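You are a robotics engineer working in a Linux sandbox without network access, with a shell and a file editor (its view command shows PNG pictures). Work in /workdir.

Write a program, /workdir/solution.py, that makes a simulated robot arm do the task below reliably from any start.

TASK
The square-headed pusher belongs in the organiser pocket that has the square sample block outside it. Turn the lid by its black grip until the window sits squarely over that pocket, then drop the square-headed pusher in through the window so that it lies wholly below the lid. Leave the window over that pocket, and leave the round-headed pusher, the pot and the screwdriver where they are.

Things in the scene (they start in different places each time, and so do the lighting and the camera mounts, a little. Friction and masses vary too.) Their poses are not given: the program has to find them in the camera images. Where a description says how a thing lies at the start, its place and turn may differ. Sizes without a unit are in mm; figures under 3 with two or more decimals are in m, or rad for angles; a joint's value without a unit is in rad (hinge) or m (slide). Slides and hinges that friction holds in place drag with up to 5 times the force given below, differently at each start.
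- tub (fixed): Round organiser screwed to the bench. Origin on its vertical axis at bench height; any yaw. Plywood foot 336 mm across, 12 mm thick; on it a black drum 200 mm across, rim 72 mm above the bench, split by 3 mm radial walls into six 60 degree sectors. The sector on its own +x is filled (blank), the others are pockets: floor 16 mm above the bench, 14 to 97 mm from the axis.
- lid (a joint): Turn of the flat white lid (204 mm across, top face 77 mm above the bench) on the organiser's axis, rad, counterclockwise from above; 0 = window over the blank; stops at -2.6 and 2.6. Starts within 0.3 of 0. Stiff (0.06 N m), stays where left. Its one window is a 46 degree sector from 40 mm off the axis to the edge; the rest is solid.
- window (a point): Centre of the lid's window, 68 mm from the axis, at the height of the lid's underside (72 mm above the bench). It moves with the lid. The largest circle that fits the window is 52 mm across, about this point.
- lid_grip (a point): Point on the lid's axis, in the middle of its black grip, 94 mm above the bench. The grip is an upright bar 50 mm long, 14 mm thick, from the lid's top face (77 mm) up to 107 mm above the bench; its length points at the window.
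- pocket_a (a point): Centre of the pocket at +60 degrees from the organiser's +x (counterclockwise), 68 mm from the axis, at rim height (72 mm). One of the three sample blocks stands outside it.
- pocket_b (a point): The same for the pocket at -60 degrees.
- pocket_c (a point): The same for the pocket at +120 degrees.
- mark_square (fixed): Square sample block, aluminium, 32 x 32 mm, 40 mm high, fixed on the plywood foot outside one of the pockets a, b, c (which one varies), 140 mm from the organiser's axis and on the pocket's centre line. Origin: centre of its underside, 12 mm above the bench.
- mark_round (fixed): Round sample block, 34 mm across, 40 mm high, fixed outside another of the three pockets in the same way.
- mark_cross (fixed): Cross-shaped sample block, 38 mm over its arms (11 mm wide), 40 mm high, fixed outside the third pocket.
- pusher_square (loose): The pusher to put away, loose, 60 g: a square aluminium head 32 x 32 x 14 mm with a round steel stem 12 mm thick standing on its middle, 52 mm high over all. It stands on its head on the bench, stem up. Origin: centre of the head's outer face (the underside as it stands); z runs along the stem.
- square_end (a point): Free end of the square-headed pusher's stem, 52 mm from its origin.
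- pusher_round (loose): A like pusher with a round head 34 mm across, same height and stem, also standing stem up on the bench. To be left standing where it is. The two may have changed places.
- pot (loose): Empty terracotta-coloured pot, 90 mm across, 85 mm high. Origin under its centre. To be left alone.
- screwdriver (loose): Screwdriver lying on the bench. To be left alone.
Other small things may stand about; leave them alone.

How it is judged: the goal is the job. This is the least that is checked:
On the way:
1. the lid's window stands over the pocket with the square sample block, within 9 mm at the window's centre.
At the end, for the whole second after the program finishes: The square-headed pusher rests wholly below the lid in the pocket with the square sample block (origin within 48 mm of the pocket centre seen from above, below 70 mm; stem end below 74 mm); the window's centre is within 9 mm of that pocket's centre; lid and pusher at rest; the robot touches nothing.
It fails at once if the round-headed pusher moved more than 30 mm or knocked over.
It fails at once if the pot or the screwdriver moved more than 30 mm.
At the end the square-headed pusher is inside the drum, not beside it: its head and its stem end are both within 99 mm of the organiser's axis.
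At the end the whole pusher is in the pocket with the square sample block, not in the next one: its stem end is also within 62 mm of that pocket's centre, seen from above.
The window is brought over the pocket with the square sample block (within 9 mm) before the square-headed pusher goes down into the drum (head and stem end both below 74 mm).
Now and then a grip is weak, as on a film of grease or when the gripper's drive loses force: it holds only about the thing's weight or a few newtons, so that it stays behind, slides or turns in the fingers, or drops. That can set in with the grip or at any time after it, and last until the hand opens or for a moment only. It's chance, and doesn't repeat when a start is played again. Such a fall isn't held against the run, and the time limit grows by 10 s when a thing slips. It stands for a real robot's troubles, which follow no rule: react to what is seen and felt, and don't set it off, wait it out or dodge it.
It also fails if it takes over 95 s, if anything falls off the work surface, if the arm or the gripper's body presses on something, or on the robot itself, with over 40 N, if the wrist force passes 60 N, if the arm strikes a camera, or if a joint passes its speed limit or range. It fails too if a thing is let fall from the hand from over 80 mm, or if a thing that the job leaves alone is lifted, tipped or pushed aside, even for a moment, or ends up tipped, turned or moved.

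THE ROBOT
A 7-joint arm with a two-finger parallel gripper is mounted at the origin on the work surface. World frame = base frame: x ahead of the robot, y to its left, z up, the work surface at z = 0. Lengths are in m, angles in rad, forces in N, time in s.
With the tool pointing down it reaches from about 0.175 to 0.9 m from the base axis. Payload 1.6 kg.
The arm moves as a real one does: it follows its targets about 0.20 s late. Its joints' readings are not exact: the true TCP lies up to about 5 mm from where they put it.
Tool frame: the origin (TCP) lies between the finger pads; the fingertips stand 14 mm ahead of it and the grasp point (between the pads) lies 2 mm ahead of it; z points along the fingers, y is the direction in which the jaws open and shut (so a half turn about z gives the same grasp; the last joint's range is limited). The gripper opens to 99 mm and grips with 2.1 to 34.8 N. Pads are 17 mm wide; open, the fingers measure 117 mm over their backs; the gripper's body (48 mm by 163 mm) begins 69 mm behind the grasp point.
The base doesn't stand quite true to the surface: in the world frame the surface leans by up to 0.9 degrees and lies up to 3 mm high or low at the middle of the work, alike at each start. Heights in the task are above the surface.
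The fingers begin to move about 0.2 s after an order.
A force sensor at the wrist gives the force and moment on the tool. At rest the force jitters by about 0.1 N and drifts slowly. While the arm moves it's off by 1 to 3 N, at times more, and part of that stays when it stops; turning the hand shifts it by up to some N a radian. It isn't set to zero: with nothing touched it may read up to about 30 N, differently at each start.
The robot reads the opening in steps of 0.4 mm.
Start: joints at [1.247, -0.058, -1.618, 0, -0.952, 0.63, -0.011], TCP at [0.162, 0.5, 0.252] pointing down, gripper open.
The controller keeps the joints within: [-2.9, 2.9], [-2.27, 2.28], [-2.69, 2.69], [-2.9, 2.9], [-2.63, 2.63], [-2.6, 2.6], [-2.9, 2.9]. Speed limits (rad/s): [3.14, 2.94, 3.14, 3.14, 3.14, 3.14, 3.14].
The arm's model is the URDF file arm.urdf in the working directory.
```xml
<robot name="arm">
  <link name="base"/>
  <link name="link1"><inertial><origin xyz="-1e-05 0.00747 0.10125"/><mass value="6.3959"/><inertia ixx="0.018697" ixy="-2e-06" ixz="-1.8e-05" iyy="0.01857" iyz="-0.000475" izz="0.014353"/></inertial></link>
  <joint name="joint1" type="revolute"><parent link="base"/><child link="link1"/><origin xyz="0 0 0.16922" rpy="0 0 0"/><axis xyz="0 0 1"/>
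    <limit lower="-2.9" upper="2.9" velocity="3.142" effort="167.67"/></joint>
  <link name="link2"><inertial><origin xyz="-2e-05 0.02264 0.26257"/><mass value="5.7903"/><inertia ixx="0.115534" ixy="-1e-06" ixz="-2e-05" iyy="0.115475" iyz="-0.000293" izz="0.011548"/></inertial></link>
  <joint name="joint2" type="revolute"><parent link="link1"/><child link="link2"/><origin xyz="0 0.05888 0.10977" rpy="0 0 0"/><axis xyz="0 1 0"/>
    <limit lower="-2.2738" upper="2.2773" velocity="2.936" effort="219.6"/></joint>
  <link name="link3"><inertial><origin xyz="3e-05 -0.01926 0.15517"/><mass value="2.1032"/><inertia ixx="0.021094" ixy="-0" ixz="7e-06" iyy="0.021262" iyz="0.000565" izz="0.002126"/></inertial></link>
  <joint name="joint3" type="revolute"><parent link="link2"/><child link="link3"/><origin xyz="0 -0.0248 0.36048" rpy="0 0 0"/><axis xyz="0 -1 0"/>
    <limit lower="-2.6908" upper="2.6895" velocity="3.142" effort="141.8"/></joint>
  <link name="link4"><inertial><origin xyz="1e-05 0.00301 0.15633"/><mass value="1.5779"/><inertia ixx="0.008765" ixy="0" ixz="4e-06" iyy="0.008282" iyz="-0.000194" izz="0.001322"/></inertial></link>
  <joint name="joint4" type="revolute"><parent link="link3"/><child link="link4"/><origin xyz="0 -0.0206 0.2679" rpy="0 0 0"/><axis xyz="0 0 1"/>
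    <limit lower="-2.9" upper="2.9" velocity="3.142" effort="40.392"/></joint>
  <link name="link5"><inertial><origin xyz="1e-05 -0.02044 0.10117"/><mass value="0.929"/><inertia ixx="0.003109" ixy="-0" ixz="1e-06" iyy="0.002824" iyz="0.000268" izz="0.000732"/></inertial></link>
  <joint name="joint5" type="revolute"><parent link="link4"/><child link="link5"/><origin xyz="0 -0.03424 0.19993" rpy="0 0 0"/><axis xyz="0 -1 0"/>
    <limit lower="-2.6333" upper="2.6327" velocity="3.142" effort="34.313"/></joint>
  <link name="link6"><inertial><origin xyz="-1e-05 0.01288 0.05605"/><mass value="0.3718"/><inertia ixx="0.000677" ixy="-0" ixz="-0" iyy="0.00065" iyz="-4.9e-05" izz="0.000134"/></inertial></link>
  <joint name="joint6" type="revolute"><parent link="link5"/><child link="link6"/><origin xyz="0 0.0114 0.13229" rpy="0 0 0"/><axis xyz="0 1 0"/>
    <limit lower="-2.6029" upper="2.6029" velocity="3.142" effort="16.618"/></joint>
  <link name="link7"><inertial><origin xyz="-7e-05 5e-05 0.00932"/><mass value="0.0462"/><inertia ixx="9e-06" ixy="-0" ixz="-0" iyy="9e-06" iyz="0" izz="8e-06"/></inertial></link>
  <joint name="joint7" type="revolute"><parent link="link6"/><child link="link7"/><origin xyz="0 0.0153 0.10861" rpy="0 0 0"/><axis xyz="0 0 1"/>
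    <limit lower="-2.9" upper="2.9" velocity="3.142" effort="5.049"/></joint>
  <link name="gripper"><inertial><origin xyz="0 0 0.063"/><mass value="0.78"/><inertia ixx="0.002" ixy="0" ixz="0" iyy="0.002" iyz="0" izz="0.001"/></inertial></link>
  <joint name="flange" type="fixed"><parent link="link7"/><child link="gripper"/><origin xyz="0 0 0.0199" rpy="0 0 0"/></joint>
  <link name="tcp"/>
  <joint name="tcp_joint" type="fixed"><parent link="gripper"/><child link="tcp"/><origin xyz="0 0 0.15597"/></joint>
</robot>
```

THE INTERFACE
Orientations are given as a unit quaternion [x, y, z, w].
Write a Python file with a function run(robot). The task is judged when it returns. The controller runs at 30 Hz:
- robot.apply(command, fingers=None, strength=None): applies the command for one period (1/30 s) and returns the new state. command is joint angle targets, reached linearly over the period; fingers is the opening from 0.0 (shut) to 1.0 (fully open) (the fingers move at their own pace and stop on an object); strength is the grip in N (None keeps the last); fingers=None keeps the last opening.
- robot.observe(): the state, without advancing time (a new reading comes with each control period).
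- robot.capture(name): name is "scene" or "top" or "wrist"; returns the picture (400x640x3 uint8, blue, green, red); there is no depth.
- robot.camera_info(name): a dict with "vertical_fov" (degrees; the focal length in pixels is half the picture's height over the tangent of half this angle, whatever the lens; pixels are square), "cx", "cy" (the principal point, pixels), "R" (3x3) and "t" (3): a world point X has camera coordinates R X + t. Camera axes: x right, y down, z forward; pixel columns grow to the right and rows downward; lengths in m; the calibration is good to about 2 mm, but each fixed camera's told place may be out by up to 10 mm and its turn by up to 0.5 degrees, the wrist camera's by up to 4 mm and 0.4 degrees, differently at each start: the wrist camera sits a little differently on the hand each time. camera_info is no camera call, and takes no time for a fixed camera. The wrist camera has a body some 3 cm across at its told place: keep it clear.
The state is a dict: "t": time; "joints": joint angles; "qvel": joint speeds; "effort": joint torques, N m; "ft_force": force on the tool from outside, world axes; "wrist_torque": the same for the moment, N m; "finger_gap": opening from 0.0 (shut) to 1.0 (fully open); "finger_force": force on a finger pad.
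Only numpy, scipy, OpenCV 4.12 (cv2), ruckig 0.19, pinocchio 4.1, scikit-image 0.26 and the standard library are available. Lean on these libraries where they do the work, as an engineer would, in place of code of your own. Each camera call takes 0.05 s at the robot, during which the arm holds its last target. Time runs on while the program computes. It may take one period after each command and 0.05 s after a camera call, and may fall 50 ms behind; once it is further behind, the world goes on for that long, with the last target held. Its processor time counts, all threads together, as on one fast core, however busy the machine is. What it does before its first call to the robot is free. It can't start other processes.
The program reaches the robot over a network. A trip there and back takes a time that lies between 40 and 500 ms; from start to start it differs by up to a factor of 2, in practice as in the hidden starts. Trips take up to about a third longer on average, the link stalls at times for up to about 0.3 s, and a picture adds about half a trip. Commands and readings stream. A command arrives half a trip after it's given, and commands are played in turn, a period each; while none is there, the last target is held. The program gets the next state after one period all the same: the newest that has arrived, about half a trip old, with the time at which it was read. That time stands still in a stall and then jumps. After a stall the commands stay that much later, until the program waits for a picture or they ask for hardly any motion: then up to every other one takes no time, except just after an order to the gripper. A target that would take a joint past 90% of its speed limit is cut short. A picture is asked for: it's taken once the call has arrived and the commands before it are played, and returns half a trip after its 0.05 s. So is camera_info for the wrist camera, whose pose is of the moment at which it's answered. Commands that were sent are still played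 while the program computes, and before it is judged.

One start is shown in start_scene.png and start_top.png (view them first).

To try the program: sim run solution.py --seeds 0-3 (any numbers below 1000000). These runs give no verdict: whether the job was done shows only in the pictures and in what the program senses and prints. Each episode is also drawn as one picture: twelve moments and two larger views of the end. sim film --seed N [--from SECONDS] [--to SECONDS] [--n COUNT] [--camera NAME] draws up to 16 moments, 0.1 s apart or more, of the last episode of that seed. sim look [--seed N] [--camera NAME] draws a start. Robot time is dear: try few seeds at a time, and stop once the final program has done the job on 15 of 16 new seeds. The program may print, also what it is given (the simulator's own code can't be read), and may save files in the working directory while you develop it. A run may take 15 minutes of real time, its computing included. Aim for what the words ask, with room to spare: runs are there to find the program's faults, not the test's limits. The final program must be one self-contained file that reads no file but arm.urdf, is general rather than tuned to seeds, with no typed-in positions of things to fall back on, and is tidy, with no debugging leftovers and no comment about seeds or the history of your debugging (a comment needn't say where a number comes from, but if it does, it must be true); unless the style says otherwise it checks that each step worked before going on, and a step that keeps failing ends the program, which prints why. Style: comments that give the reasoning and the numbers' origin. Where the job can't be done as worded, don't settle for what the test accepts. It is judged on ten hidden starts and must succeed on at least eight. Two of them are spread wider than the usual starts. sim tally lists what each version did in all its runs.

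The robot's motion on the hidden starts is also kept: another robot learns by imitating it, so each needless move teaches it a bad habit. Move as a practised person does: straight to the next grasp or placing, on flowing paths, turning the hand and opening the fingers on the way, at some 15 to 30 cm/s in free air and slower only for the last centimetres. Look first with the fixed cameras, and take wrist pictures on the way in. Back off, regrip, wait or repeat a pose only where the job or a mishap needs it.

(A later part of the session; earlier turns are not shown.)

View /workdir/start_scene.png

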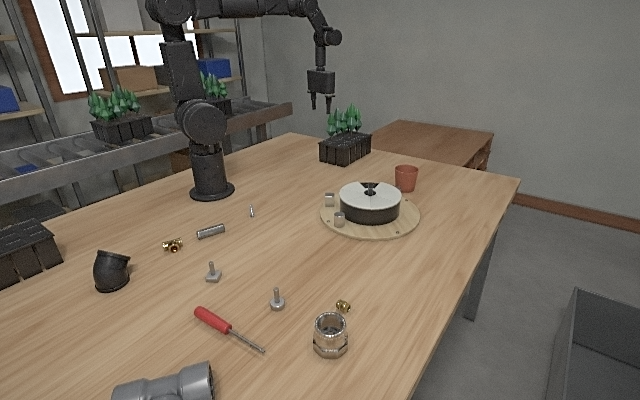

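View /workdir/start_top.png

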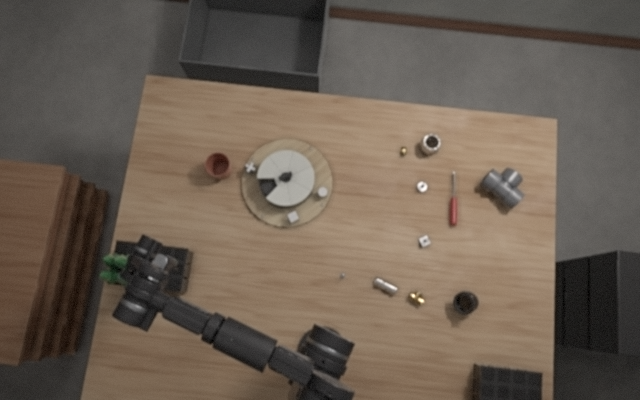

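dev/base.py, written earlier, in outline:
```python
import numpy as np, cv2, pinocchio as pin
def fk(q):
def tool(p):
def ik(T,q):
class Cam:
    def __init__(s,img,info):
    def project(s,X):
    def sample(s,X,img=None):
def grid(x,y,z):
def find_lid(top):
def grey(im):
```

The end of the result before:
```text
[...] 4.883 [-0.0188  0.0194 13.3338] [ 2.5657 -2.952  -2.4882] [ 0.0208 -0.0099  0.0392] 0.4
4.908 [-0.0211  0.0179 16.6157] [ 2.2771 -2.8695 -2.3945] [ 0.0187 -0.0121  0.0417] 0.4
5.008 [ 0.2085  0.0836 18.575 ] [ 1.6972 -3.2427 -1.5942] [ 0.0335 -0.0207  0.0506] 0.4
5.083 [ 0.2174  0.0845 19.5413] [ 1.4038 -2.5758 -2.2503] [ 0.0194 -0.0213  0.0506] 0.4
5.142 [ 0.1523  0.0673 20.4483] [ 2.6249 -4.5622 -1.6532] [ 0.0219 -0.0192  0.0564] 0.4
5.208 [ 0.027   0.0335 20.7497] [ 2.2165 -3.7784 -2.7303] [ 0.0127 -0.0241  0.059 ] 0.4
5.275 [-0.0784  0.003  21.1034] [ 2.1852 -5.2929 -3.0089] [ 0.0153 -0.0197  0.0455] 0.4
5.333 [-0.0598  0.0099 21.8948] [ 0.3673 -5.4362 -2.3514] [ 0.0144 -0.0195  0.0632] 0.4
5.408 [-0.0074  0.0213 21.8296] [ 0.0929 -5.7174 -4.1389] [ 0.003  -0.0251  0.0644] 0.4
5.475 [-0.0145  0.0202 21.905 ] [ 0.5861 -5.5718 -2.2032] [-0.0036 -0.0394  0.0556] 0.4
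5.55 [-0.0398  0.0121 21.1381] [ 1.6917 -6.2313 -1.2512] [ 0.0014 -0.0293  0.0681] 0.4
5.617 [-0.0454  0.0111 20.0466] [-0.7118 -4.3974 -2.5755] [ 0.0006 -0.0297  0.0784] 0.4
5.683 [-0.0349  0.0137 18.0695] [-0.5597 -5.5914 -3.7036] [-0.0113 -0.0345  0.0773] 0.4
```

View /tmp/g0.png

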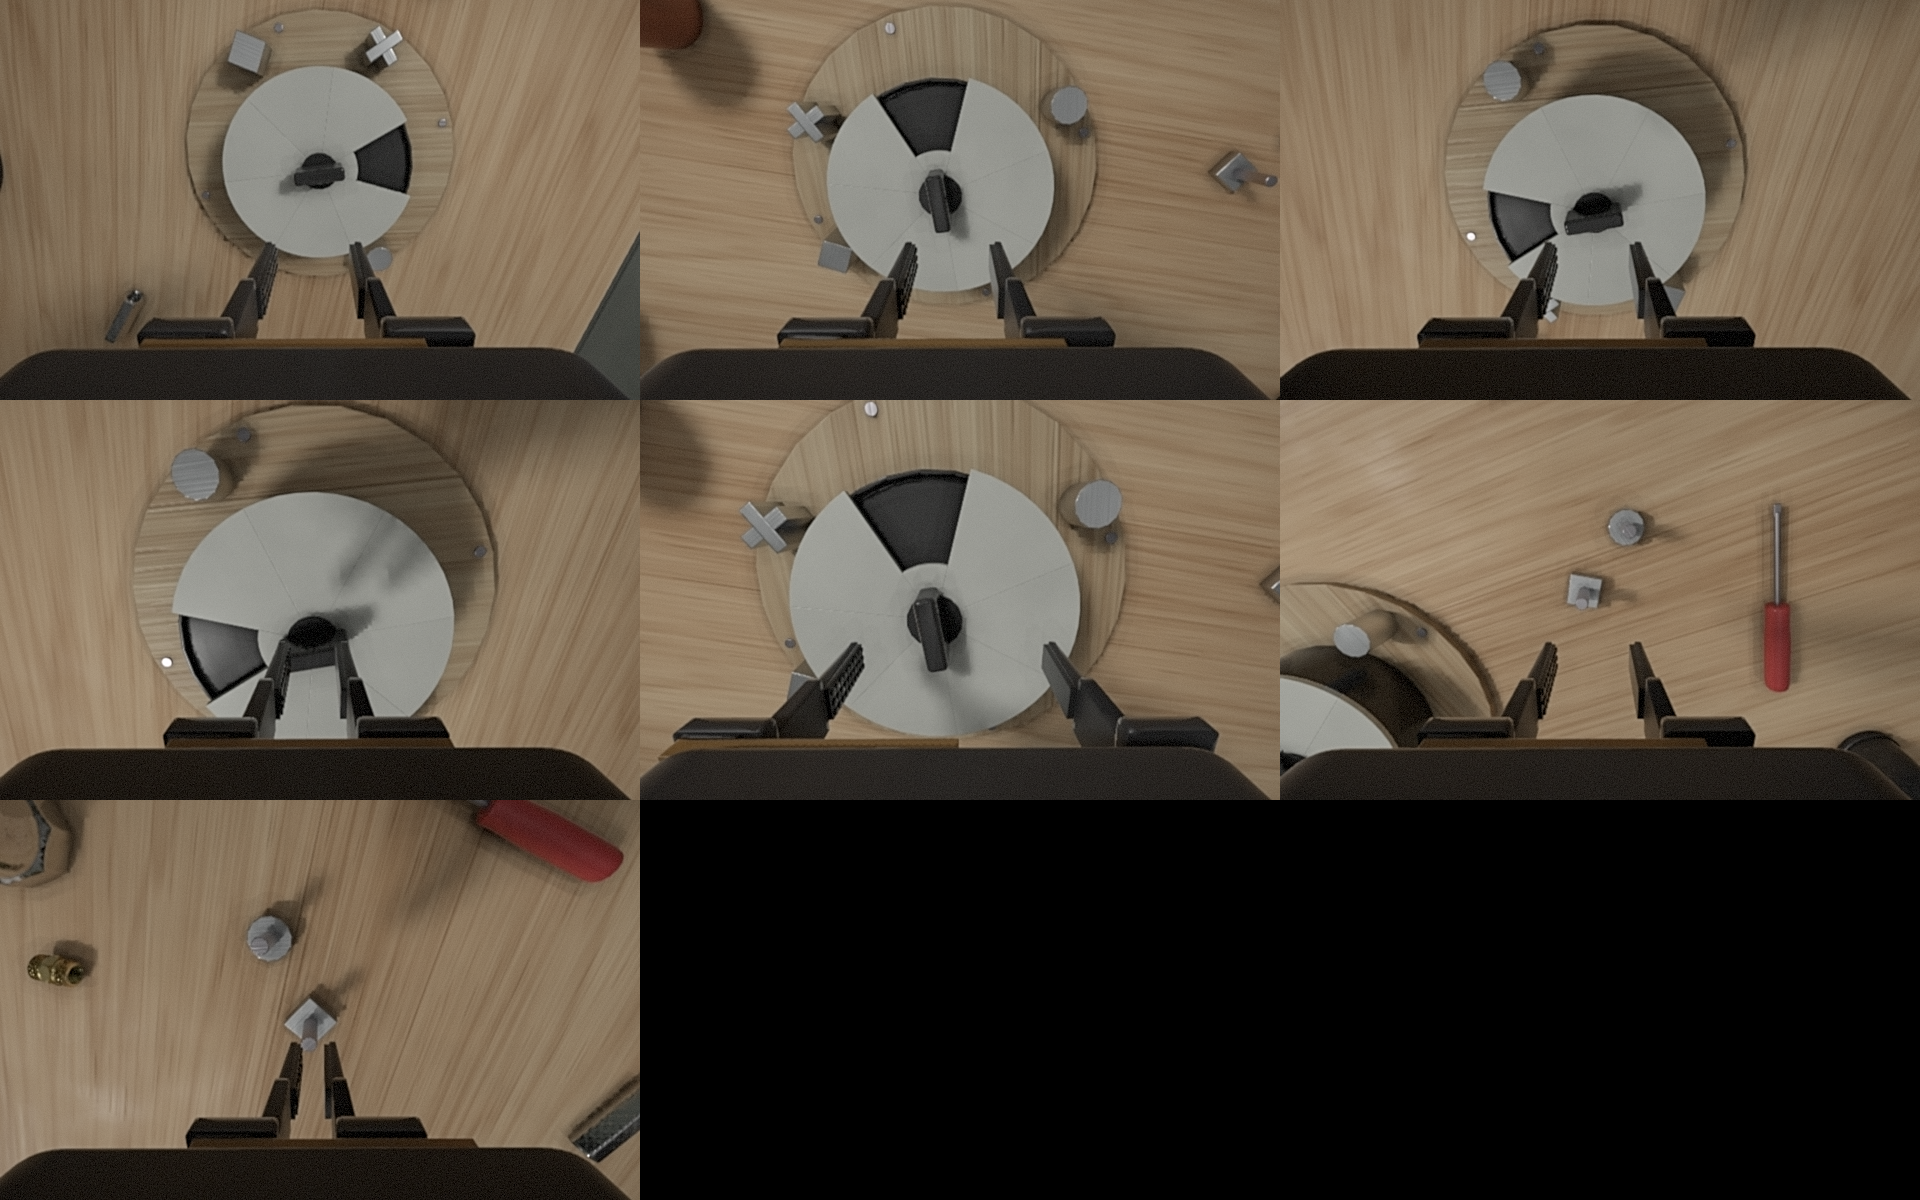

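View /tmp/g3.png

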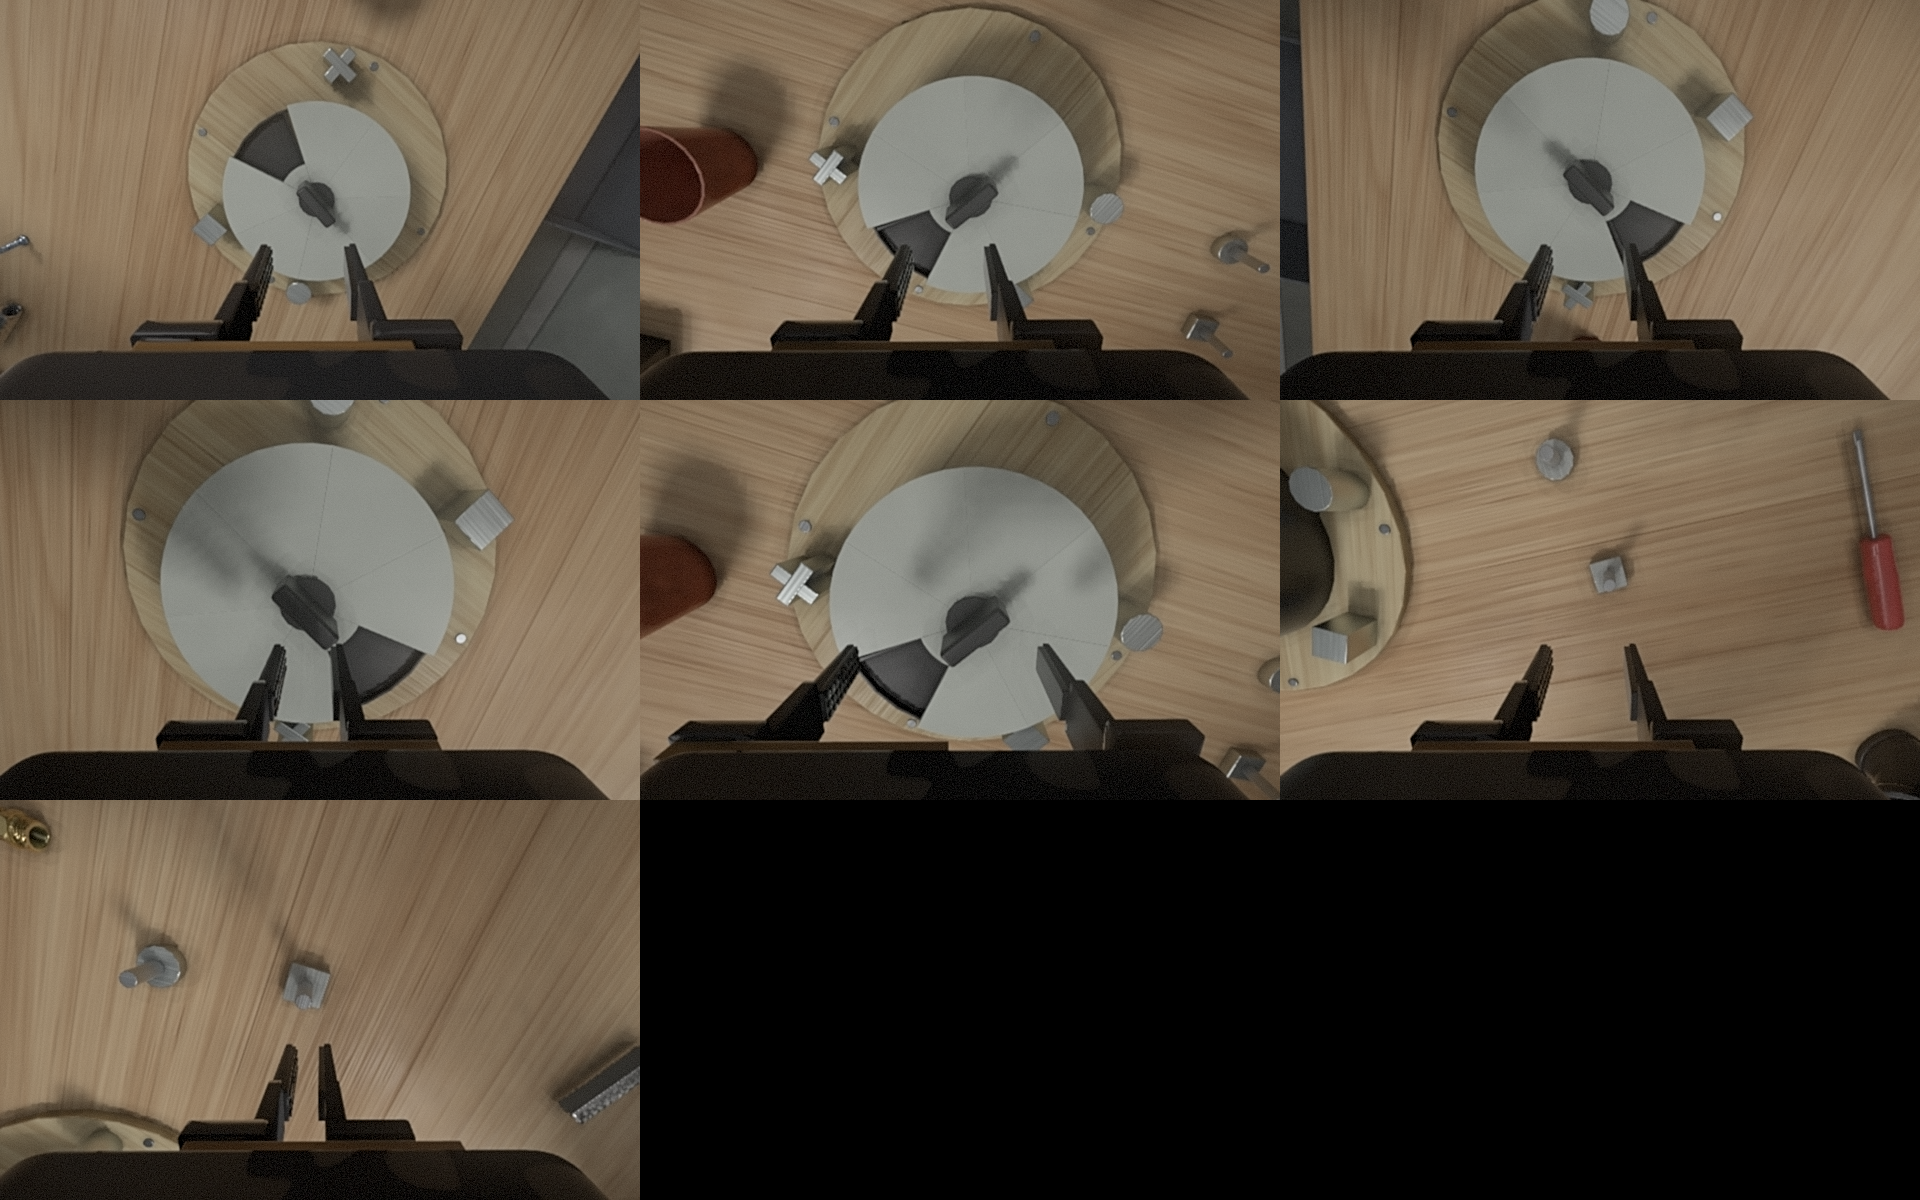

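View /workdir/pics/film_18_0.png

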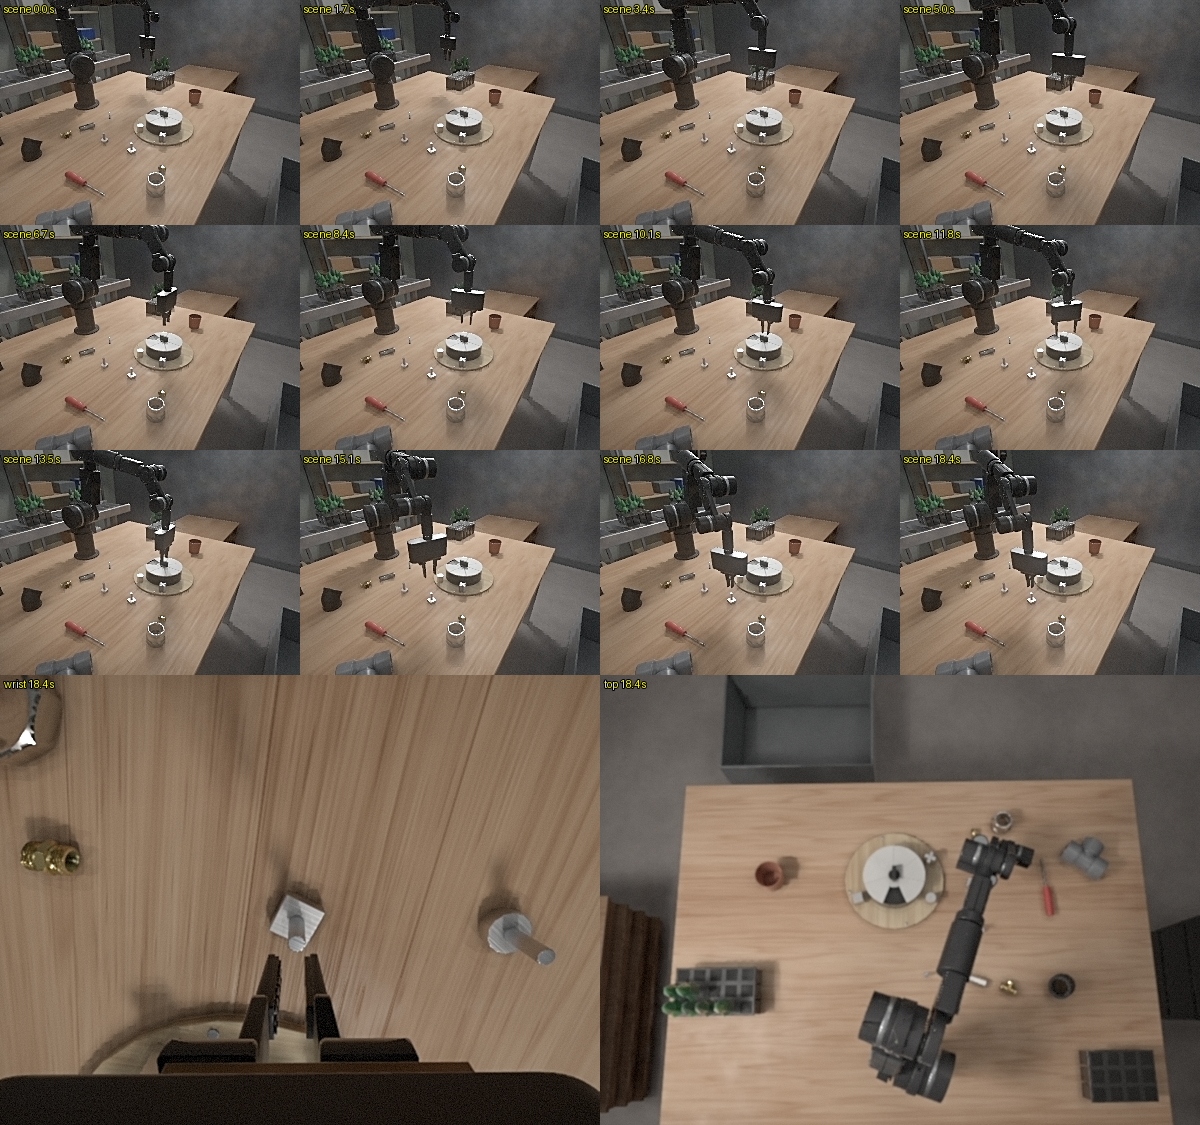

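```bash
cd /workdir; python3 -c "
import cv2,numpy as np,pickle,glob
r=[];r2=[]
for p in sorted(glob.glob('data/g_*')):
    D=pickle.load(open(p,'rb'))
    g=lambda im:(255*(im/255.)**.6).astype(np.uint8)
    r.append(cv2.resize(g(D['shots'][5]['img'][230:360,230:410]),None,fx=5,fy=5,interpolation=cv2.INTER_CUBIC))
    r2.append(cv2.resize(D['shots'][6]['img'][140:270,230:410],None,fx=5,fy=5,interpolation=cv2.INTER_CUBIC))
cv2.imwrite('/tmp/a.png',np.vstack([np.hstack(r[:2]),np.hstack(r[2:])]))
cv2.imwrite('/tmp/b.png',np.vstack([np.hstack(r2[:2]),np.hstack(r2[2:])]))
"
```

View /tmp/a.png

View /tmp/b.png

View /tmp/g1.png

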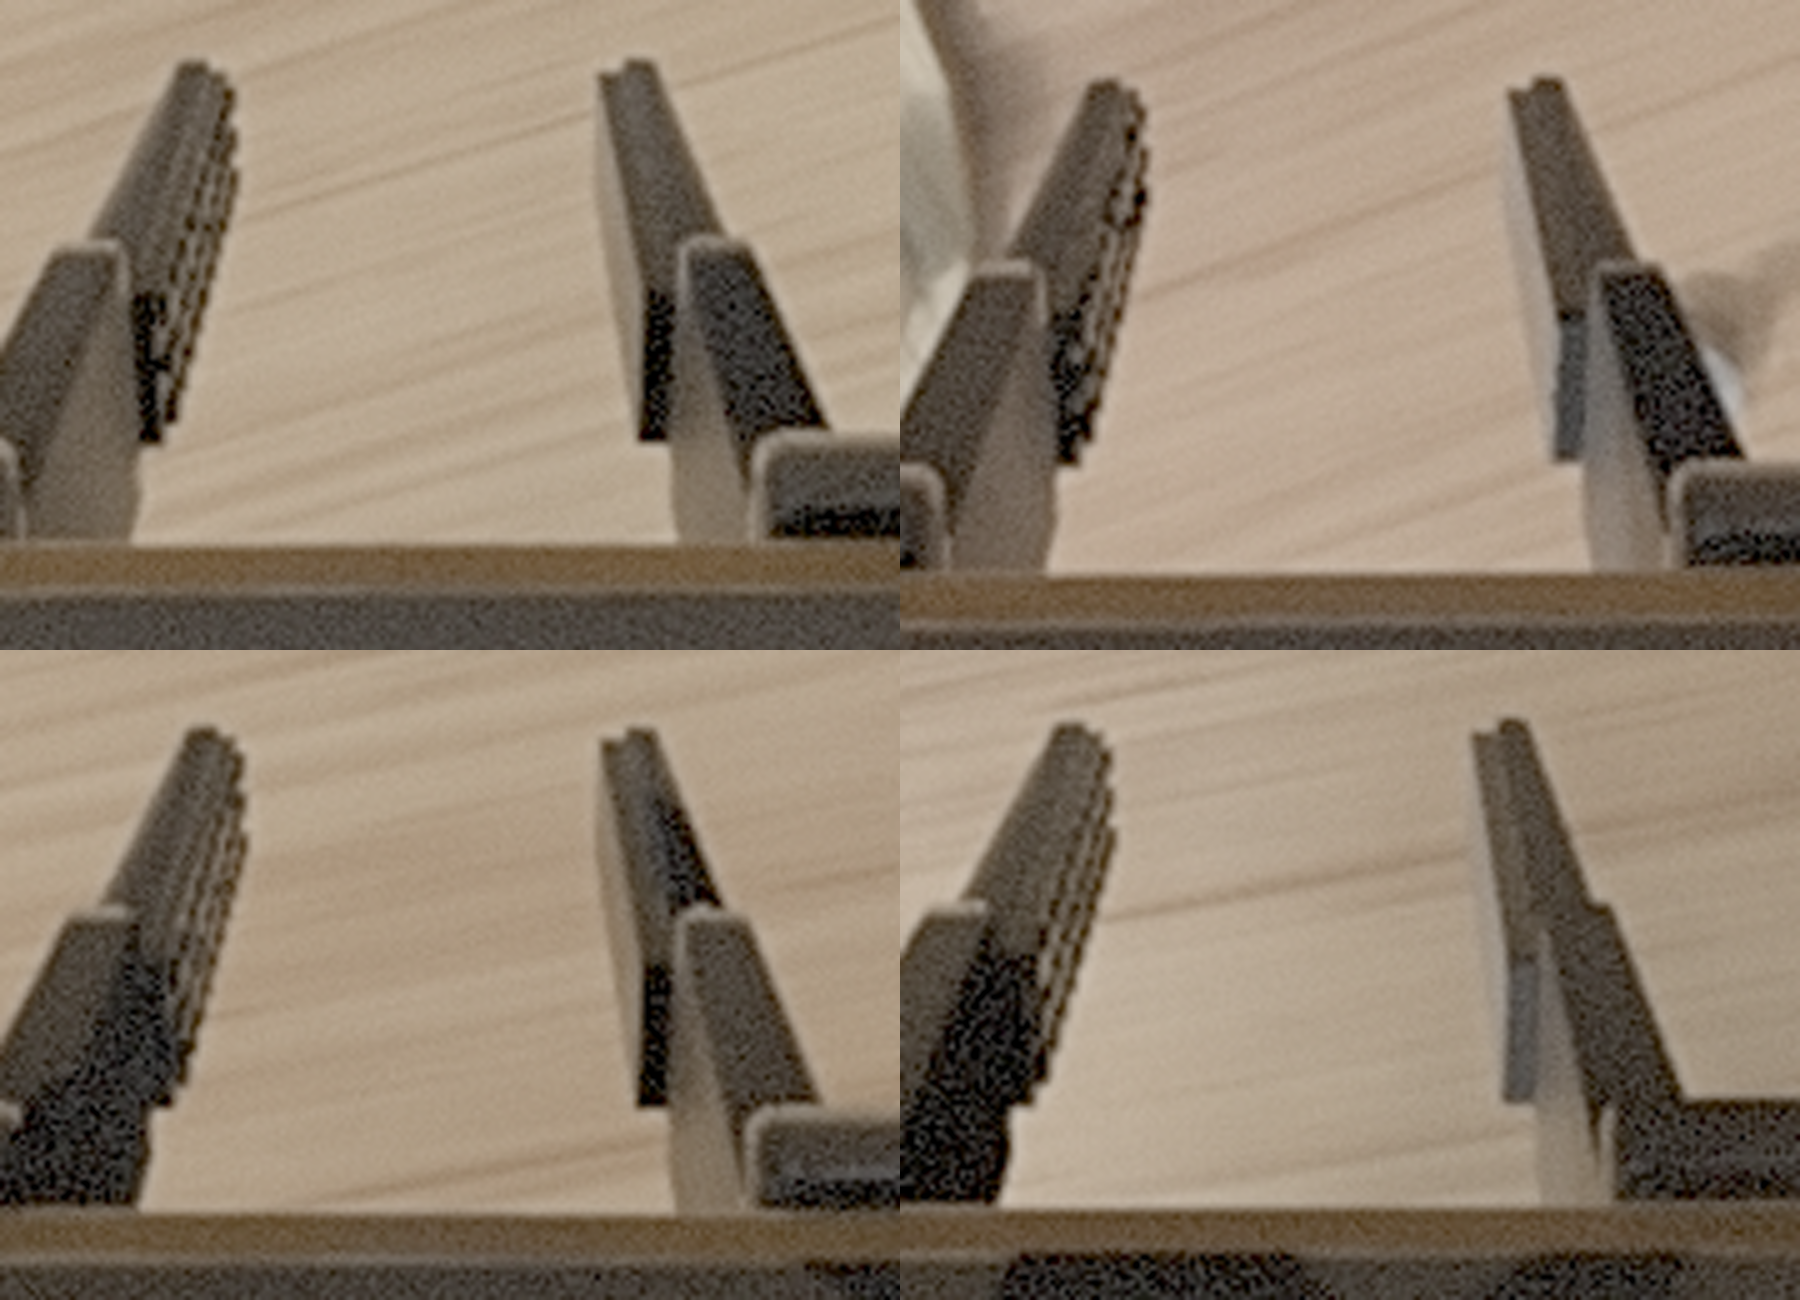

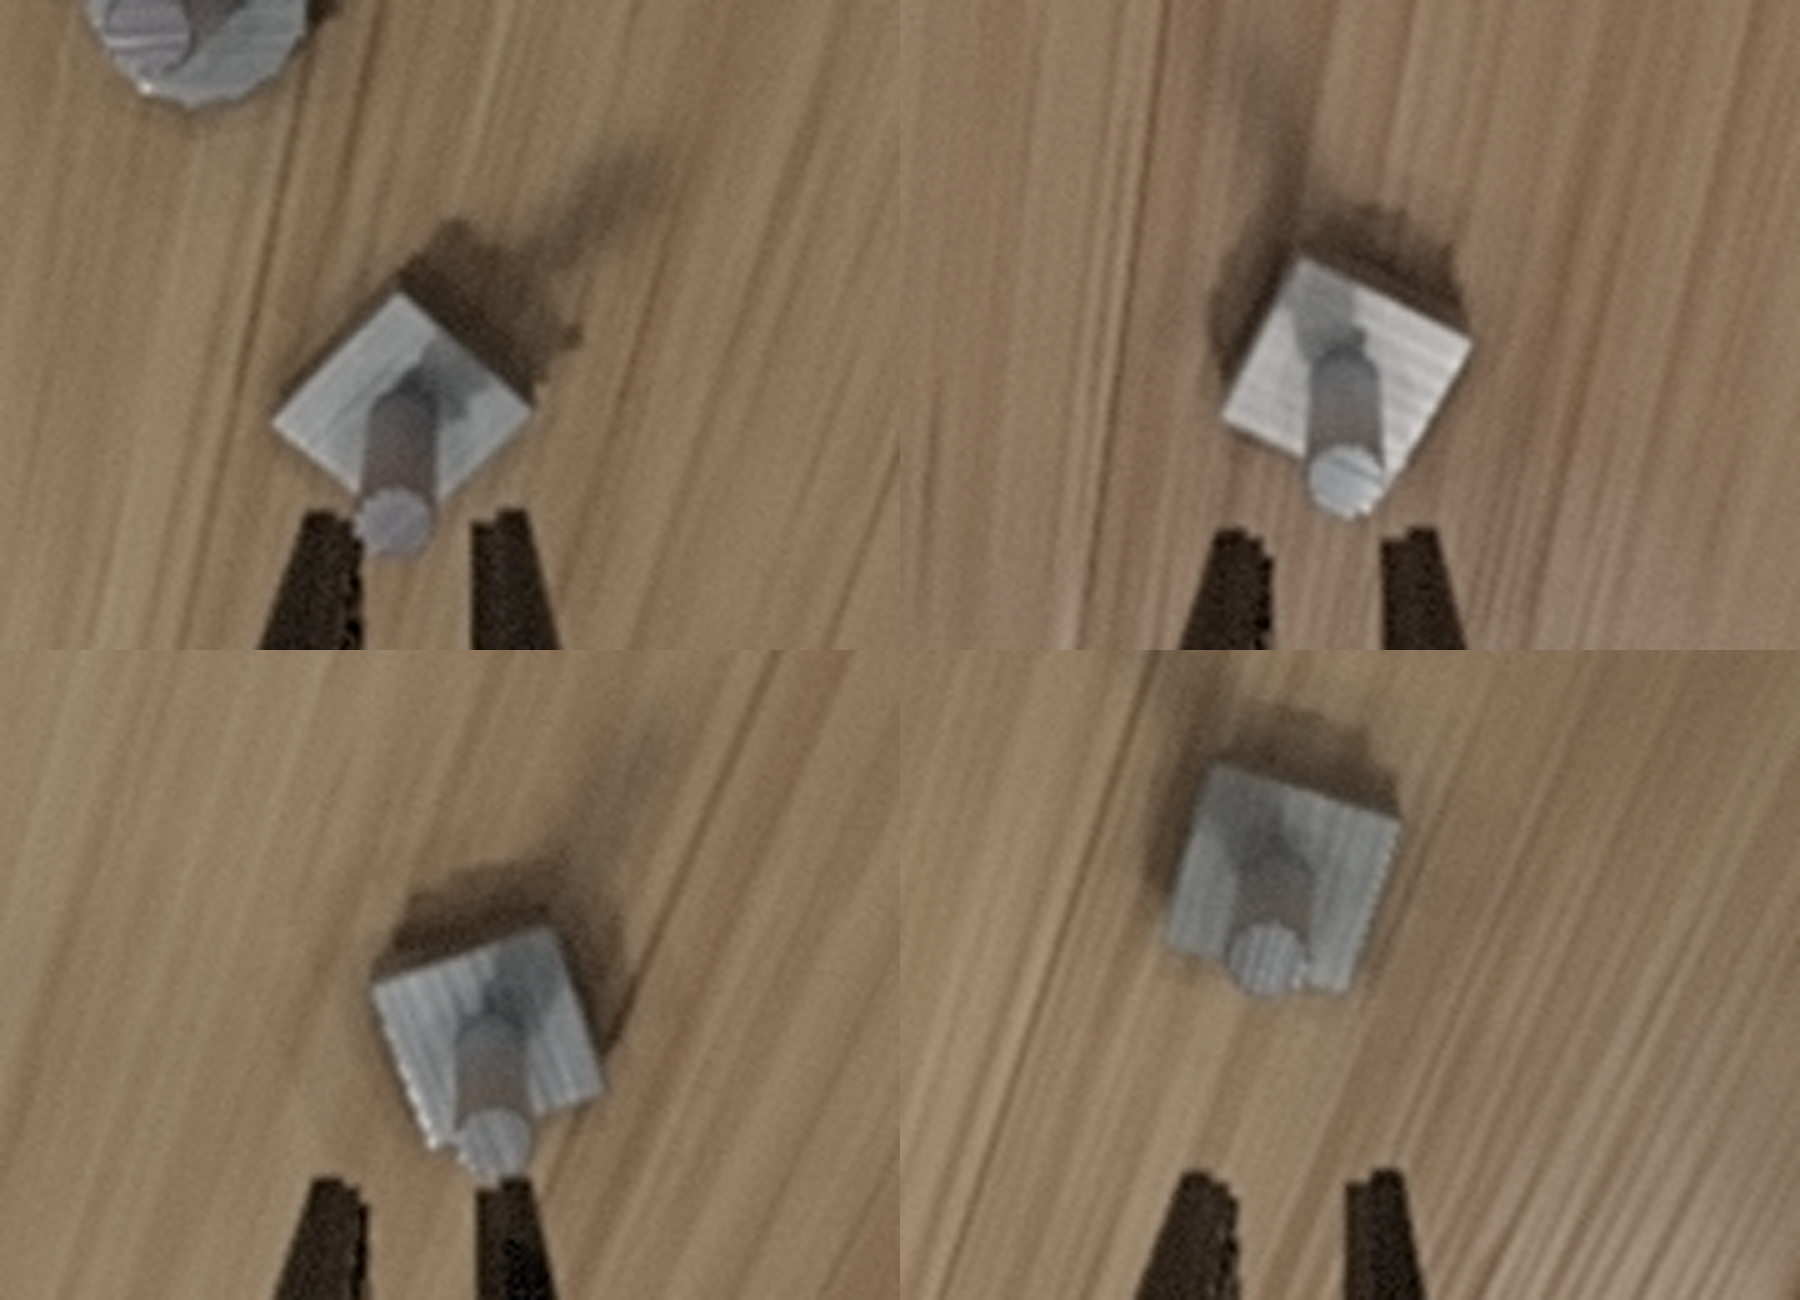

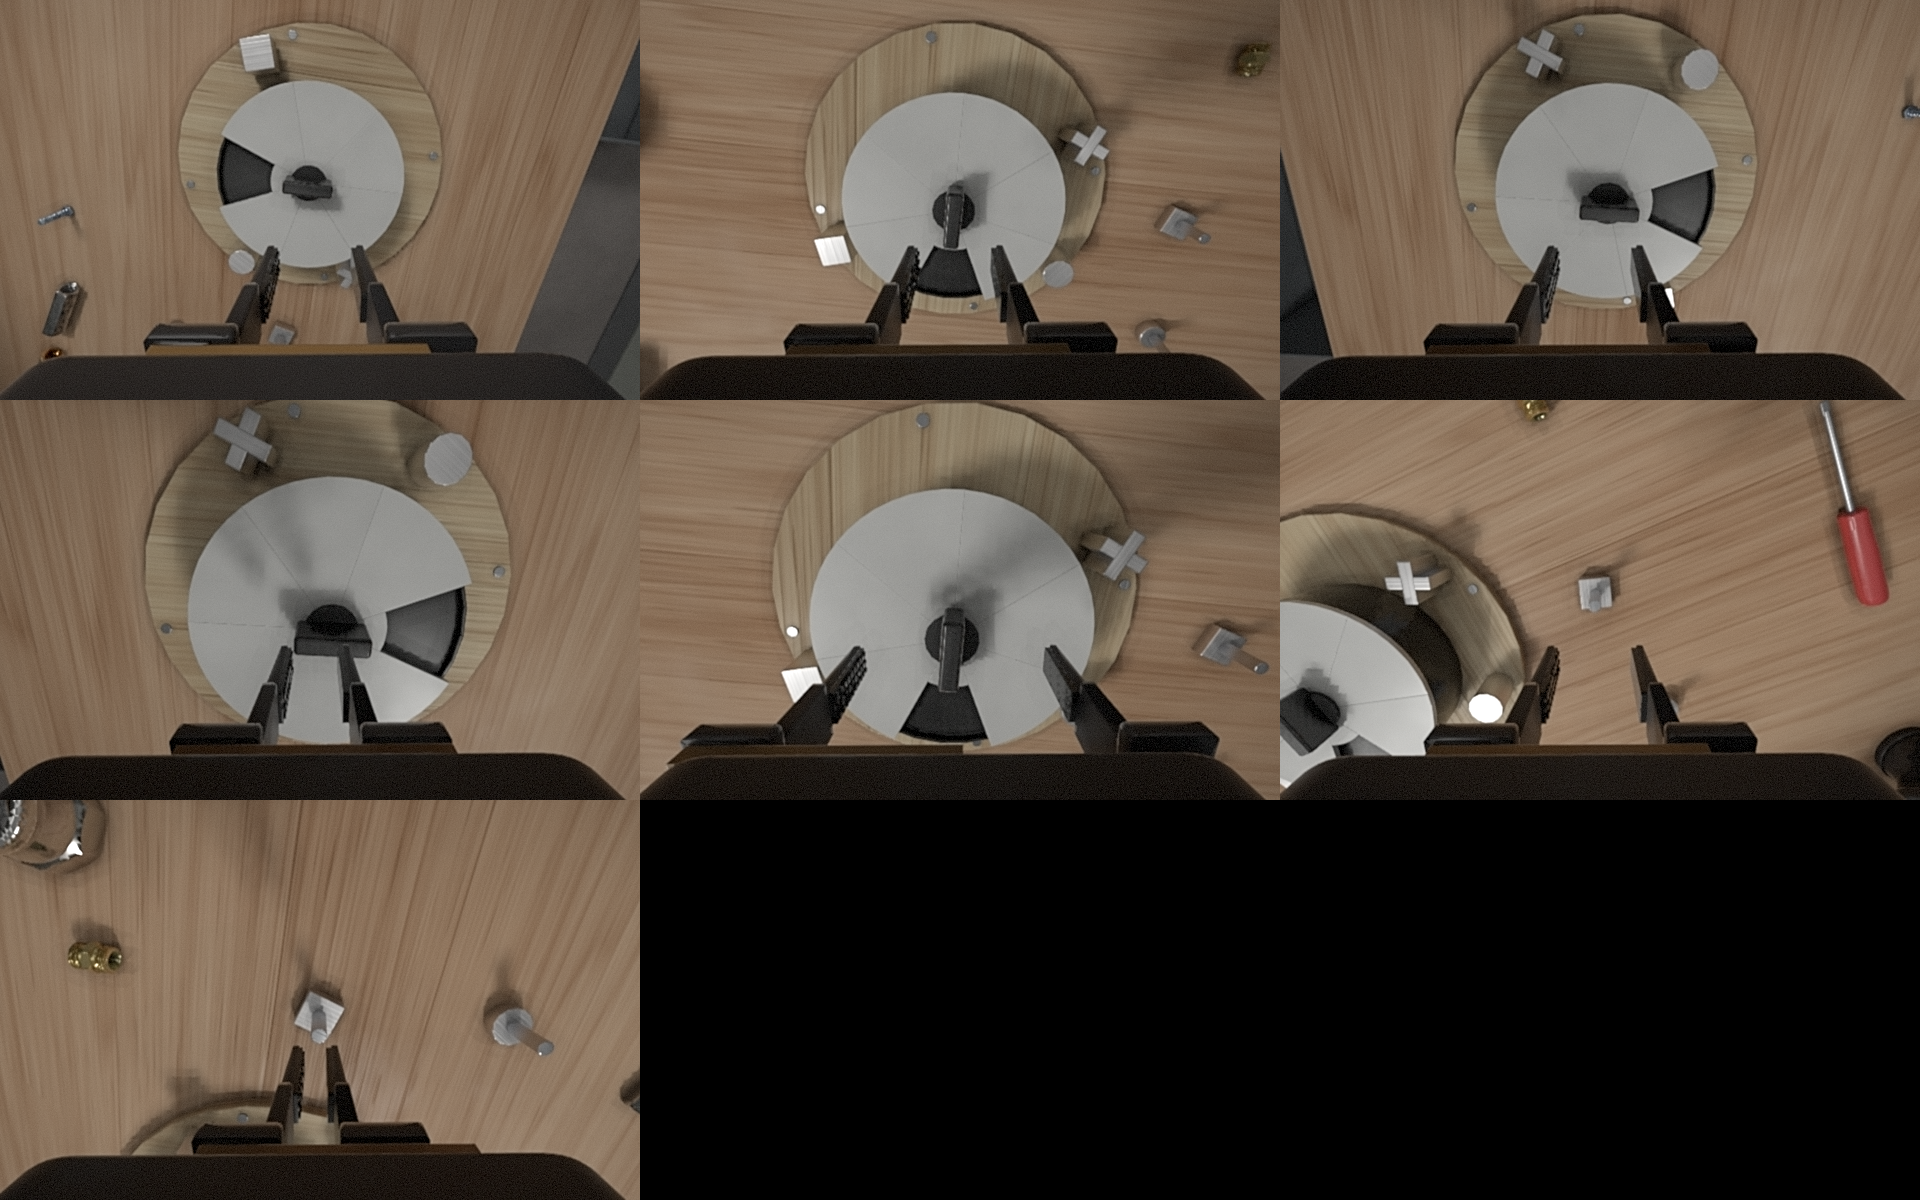

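```bash
cd /workdir; cat > dev/ba.py <<'E'
import sys; sys.path.insert(0,'dev')
from base import *; import pickle,glob
from scipy.optimize import least_squares
from scipy.ndimage import map_coordinates, gaussian_filter1d
np.set_printoptions(precision=3,suppress=True,linewidth=200)
def se3(x):
    T=np.eye(4); T[:3,:3]=pin.exp3(np.array(x[3:6],float)); T[:3,3]=x[:3]; return T
def lidpts(th):
    a=th+np.radians(np.linspace(26,334,120)); P=[.102*np.c_[np.cos(a),np.sin(a),0*a]]; N=[np.c_[np.cos(a),np.sin(a),0*a]]
    for s in(1,-1):
        b=th+s*np.radians(23); r=np.linspace(.045,.095,12)[:,None]; P.append(r*[np.cos(b),np.sin(b),0]); N.append(0*r+[s*np.sin(b),-s*np.cos(b),0])
    return np.vstack(P),np.vstack(N)
def edges(ch,u,n,rng):
    s=np.arange(-rng-1.5,rng+1.51,.5); p=u[:,None]+s[None,:,None]*n[:,None]
    v=map_coordinates(ch,[p[...,1],p[...,0]],order=1,mode='nearest'); g=-gaussian_filter1d(v,1.5,axis=1,order=1)*2
    i=g[:,2:-2].argmax(1)+2; k=np.arange(len(u)); a,b,c=g[k,i-1],g[k,i],g[k,i+1]
    d=s[i]+.25*np.clip((a-c)/np.minimum(a-2*b+c,-1e-6),-1,1)
    return u+d[:,None]*n,b
F=200/np.tan(np.radians(68.19209129105539)/2); C0=np.array([321.3321835934938,195.78589575712675])
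def proj(Y,g):
    x=Y[:,:2]/Y[:,2:]; r2=(x*x).sum(1,keepdims=True); return x*(1+g[0]*r2+g[1]*r2*r2)*F+C0+g[2:4]
S=[]
for p in sorted(glob.glob('data/g_*')):
    D=pickle.load(open(p,'rb')); obs=[]
    for s in D['shots'][:5]:
        c=Cam(s['img'],s['info']); C=np.eye(4); C[:3,:3]=c.R;C[:3,3]=c.t; M=np.linalg.inv(C@fk(s['s2']['joints']))
        xy=find_lid(c)[0]; a=np.radians(np.arange(360)); ch=s['img'][...,0].astype(np.float32)
        if not obs:
            ring=c.sample(np.stack([np.c_[xy[0]+r*np.cos(a),xy[1]+r*np.sin(a),0*a+.077] for r in(.05,.06,.07,.08)]),ch).mean(0)
            from scipy.ndimage import uniform_filter1d
            th=a[uniform_filter1d(ring,46,mode='wrap').argmin()]
        x=np.r_[xy,.077,th]
        for rng in(8,4,2):
            P,N=lidpts(x[3]); u=c.project(P+x[:3]); 
            P1=P+x[:3]; t=c.project(P1+1e-4*np.cross(N,[0,0,1]))-u; n=np.c_[t[:,1],-t[:,0]]; n/=np.linalg.norm(n,axis=1)[:,None]; n*=np.sign(((c.project(P1+1e-4*N)-u)*n).sum(1))[:,None]
            e,b=edges(ch,u,n,rng); ok=(b>6)&(u[:,1]<335)
            r=least_squares(lambda x:((c.project(lidpts(x[3])[0]+x[:3])-e)*n).sum(1)[ok],x,loss='cauchy',f_scale=.5,x_scale=[.001]*3+[.01]); x=r.x
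        res=((c.project(lidpts(x[3])[0]+x[:3])-e)*n).sum(1); ok&=abs(res)<1
        print(x[:3]*1e3,np.degrees(x[3]),ok.sum(),res[ok].std())
        obs.append((fk(s['s']['joints']),e,n,ok))
    S.append((obs,x,D))
def res(z,use):
    g=z[:4]*use; out=[z[:4]*1e-3]
    for k,(obs,_,_) in enumerate(S):
        y=z[4+12*k:16+12*k]; P=lidpts(y[3])[0]@pin.exp3(np.r_[y[4:6],0.]).T+y[:3]
        for T,e,n,ok in obs:
            W=np.linalg.inv(T@M@se3(y[6:])); out.append(((proj(P@W[:3,:3].T+W[:3,3],g)-e)*n).sum(1)[ok])
        out.append(y[6:]/np.r_[[.002]*3,[.003]*3]*.5)
    return np.concatenate(out)
for use in([0,0,0,0],[1,0,0,0],[1,1,0,0],[1,0,1,1],[1,0,0,0]):
    z=np.concatenate([np.zeros(4)]+[np.r_[x,np.zeros(8)] for _,x,_ in S])
    r=least_squares(res,z,args=(np.array(use),),x_scale='jac'); print(use,r.x[:4],r.fun.std()); print(r.x[4:].reshape(-1,12)*np.r_[[1e3]*3,[57.3]*3,[1e3]*3,[57.3]*3])
print(repr(M)); np.set_printoptions(precision=6); print(M[:3,3],pin.log3(M[:3,:3]))
pickle.dump((M,r.x),open('data/ba.pkl','wb'))
E
python3 dev/ba.py
```

```text
[492.088  92.025  80.656] 17.95176011186446 127 0.21722733194319385
[492.249  92.334  80.386] 17.81846577265331 136 0.32850829780320023
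[492.178  91.975  80.19 ] 18.24590103219809 124 0.3041155268705424
[491.706  91.794  79.411] 18.281301169803076 108 0.3248030061562102
[492.608  92.09   80.503] 18.063267727905643 123 0.32346329272306096
[590.49   59.574  80.715] 180.4409503187057 127 0.2339024374333074
[587.715  61.218  80.684] 180.06554647799862 133 0.23278612775539237
[589.018  64.184  80.607] 180.14225040515004 124 0.3035453863396475
[588.247  64.059  80.262] 180.56846147638075 106 0.32848628215843173
[587.889  60.744  80.844] 180.612186570838 124 0.25298840348617363
[534.518 147.284  77.922] 218.22768606559728 134 0.2914570027784721
[530.076 147.954  77.861] 218.16193406191343 130 0.29118465067472843
[530.361 152.284  77.884] 217.79612624815803 124 0.2134696078569165
[530.26  152.23   77.074] 217.98190196736215 116 0.24815016670329287
[530.045 147.896  78.232] 218.11532558484706 113 0.39303225949693815
[634.764 168.579  79.463] 147.56104415326197 133 0.2633624820888283
[634.258 173.619  79.416] 147.37295495991293 138 0.21819777245368996
[638.771 173.764  79.52 ] 147.59704867652988 139 0.27349191098978115
[638.455 173.542  78.919] 147.71570775046675 127 0.27505606843702146
[634.544 173.467  79.665] 147.48879178347485 125 0.3015882674967892
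[0, 0, 0, 0] [0. 0. 0. 0.] 0.28683138933576185
[[492.015  92.538  80.052  17.735  -0.576  -0.204  -0.795   1.221   0.452   0.217   0.16    0.058]
 [589.627  62.306  80.47  180.416  -0.372  -0.288  -2.904  -1.21   -0.393   0.182   0.415   0.175]
 [532.088 150.141  77.846 218.269  -0.348  -0.479  -1.282  -1.996  -0.604   0.133  -0.019   0.018]
 [636.488 171.816  79.144 147.71   -0.515  -0.277   1.819  -0.608  -0.211   0.209   0.146   0.035]]
[1, 0, 0, 0] [-0.014 -0.     0.     0.   ] 0.2850735100400305
[[492.033  92.578  80.743  17.667  -0.527  -0.173  -0.75    1.225   0.462   0.18    0.156   0.057]
 [589.58   62.314  81.145 180.455  -0.356  -0.291  -2.847  -1.17   -0.389   0.153   0.408   0.172]
 [532.039 150.131  78.501 218.327  -0.307  -0.442  -1.234  -1.986  -0.582   0.1    -0.027   0.014]
 [636.494 171.758  79.862 147.686  -0.523  -0.317   1.88   -0.609  -0.237   0.169   0.14    0.033]]
[1, 1, 0, 0] [-0.056  0.082 -0.     0.   ] 0.28141892480217995
[[492.057  92.627  81.881  17.612  -0.533  -0.107  -0.829   1.316   0.462   0.131   0.173   0.065]
 [589.529  62.336  82.316 180.503  -0.363  -0.306  -2.839  -1.051  -0.364   0.11    0.411   0.172]
 [531.965 150.141  79.701 218.41   -0.302  -0.454  -1.228  -1.844  -0.575   0.06   -0.025   0.012]
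 [636.507 171.747  80.935 147.676  -0.538  -0.312   1.825  -0.543  -0.164   0.122   0.153   0.034]]
[1, 0, 1, 1] [-0.006  0.     0.036  1.139] 0.2822923742407358
[[492.05   92.528  80.288  17.717  -0.514  -0.111  -0.75    1.217   0.452   0.005   0.158   0.057]
 [589.599  62.314  80.749 180.451  -0.353  -0.303  -2.868  -1.157  -0.393  -0.02    0.415   0.174]
 [532.07  150.127  78.096 218.3    -0.284  -0.454  -1.256  -1.963  -0.578  -0.072  -0.018   0.014]
 [636.456 171.848  79.398 147.704  -0.562  -0.337   1.8    -0.598  -0.217   0.001   0.155   0.036]]
[1, 0, 0, 0] [-0.014 -0.     0.     0.   ] 0.2850735100400305
[[492.033  92.578  80.743  17.667  -0.527  -0.173  -0.75    1.225   0.462   0.18    0.156   0.057]
 [589.58   62.314  81.145 180.455  -0.356  -0.291  -2.847  -1.17   -0.389   0.153   0.408   0.172]
 [532.039 150.131  78.501 218.327  -0.307  -0.442  -1.234  -1.986  -0.582   0.1    -0.027   0.014]
 [636.494 171.758  79.862 147.686  -0.523  -0.317   1.88   -0.609  -0.237   0.169   0.14    0.033]]
array([[ 0.001,  0.954,  0.299, -0.081],
       [-1.   ,  0.   ,  0.001, -0.005],
       [ 0.001, -0.299,  0.954, -0.135],
       [ 0.   ,  0.   ,  0.   ,  1.   ]])
[-0.081404 -0.005312 -0.135486] [-0.239219  0.237879 -1.557034]
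```

```bash
cd /workdir; cat > dev/fing.py <<'E'
exec(open('dev/ba.py').read().split('S=[]')[0])
M,z=pickle.load(open('data/ba.pkl','rb'))
V=[]
for k,p in enumerate(sorted(glob.glob('data/g_*'))):
    D=pickle.load(open(p,'rb')); W=np.linalg.inv(M@se3(z[4+12*k+6:16+12*k]))
    for j,s in enumerate(D['shots']): V.append((W,s['img'].astype(np.float32).mean(2),s['s']['finger_gap']*.099,k))
g0=np.zeros(4)
def back(u,v,Z):
    W=V[5][0]; X=np.linalg.inv(W)@np.r_[(np.array([u,v])-C0)/F*Z,Z,1]; X=X[:3]; X[1]=abs(X[1])-V[5][2]/2; return X
# right finger in image; normals in image (u,v) for that finger
segs={'outer':([back(362.5,247,.160),back(372.5,273,.128)],(1,-.4)),'tip':([back(356.5,242,.165),back(359.5,242,.165)],(0,-1)),
 'shank':([back(382,285,.112),back(393,310,.09)],(1,-.4)),'slide':([back(405,317,.082),back(458,317,.082)],(0,-1)),'end':([back(474,333,.07),back(474,341,.07)],(1,0))}
def pts(E,W,gap,side,n=8):
    P=np.linspace(E[0],E[1],n).copy(); P[:,1]=side*(P[:,1]+gap/2); return proj(P@W[:3,:3].T+W[:3,3],g0)
for name,(E,n0) in segs.items():
    E=np.array(E); E0=E.copy()
    for rng,vs in((3,[v for v in V if abs(v[2]-.04)<.002]),(6,V),(3,V),(2,V)):
        O=[]
        for W,ch,gap,k in vs:
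            for side in(-1,1):
                u=pts(E,W,gap,side); t=u[-1]-u[0]; n=np.array([t[1],-t[0]]); n/=np.linalg.norm(n); n*=np.sign(n@[n0[0]*-side,n0[1]])
                e,b=edges(-ch,u,np.tile(n,(8,1)),rng); O.append((W,gap,side,e,n,(b>6)&(u[:,0]>5),k))
        def f(x): return np.concatenate([((pts(x.reshape(2,3),W,gap,side)-e)@n)[ok] for W,gap,side,e,n,ok,k in O]+[(x-E0.ravel())/.01])
        r=least_squares(f,E.ravel(),loss='cauchy',f_scale=.5,x_scale=.001); E=r.x.reshape(2,3)
    print(name,(E*1e3).round(2).tolist(),np.median(abs(r.fun)),len(r.fun))
    for k in range(4): print('   ',[round(np.median(np.concatenate([((pts(E,W,gap,side)-e)@n)[ok] for W,gap,side,e,n,ok,kk in O if kk==k and side==sd])),2) for sd in(-1,1)],end='')
    print()
E
python3 dev/fing.py | sed 's/np.float64//g'
```

```text
outer [[-7.9, 6.39, 9.04], [-7.58, 8.52, -22.99]] 0.46285430629475216 451
    [(-0.13), (0.53)]    [(0.5), (-0.32)]    [(0.72), (-0.73)]    [(-0.08), (-0.1)]
tip [[-5.29, 23.4, 14.12], [-6.04, 11.65, 15.45]] 0.3584726428956473 452
    [(0.19), (0.15)]    [(0.41), (0.4)]    [(-0.21), (-0.83)]    [(-0.57), (-0.2)]
shank [[-12.7, 8.66, -37.66], [-11.76, 10.68, -60.63]] 0.6182826625652591 344
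    [(-0.26), (0.83)]    [(0.72), (-0.49)]    [(1.32), (-1.01)]    [(0.06), (0.05)]
slide [[-24.06, 0.82, -67.36], [-23.22, 2.56, -65.85]] 0.8961425977355321 241
    [(0.03), (-0.02)]    [(2.1), (1.72)]    [(-0.57), (-0.3)]    [(-2.12), (0.35)]
end [[-29.61, 20.21, -76.95], [-29.41, 20.26, -76.2]] 0.6338379562077268 262
    [(-0.13), (0.48)]    [(0.67), (-0.08)]    [(1.1), (-0.17)]    [(-0.79), (-0.06)]
```

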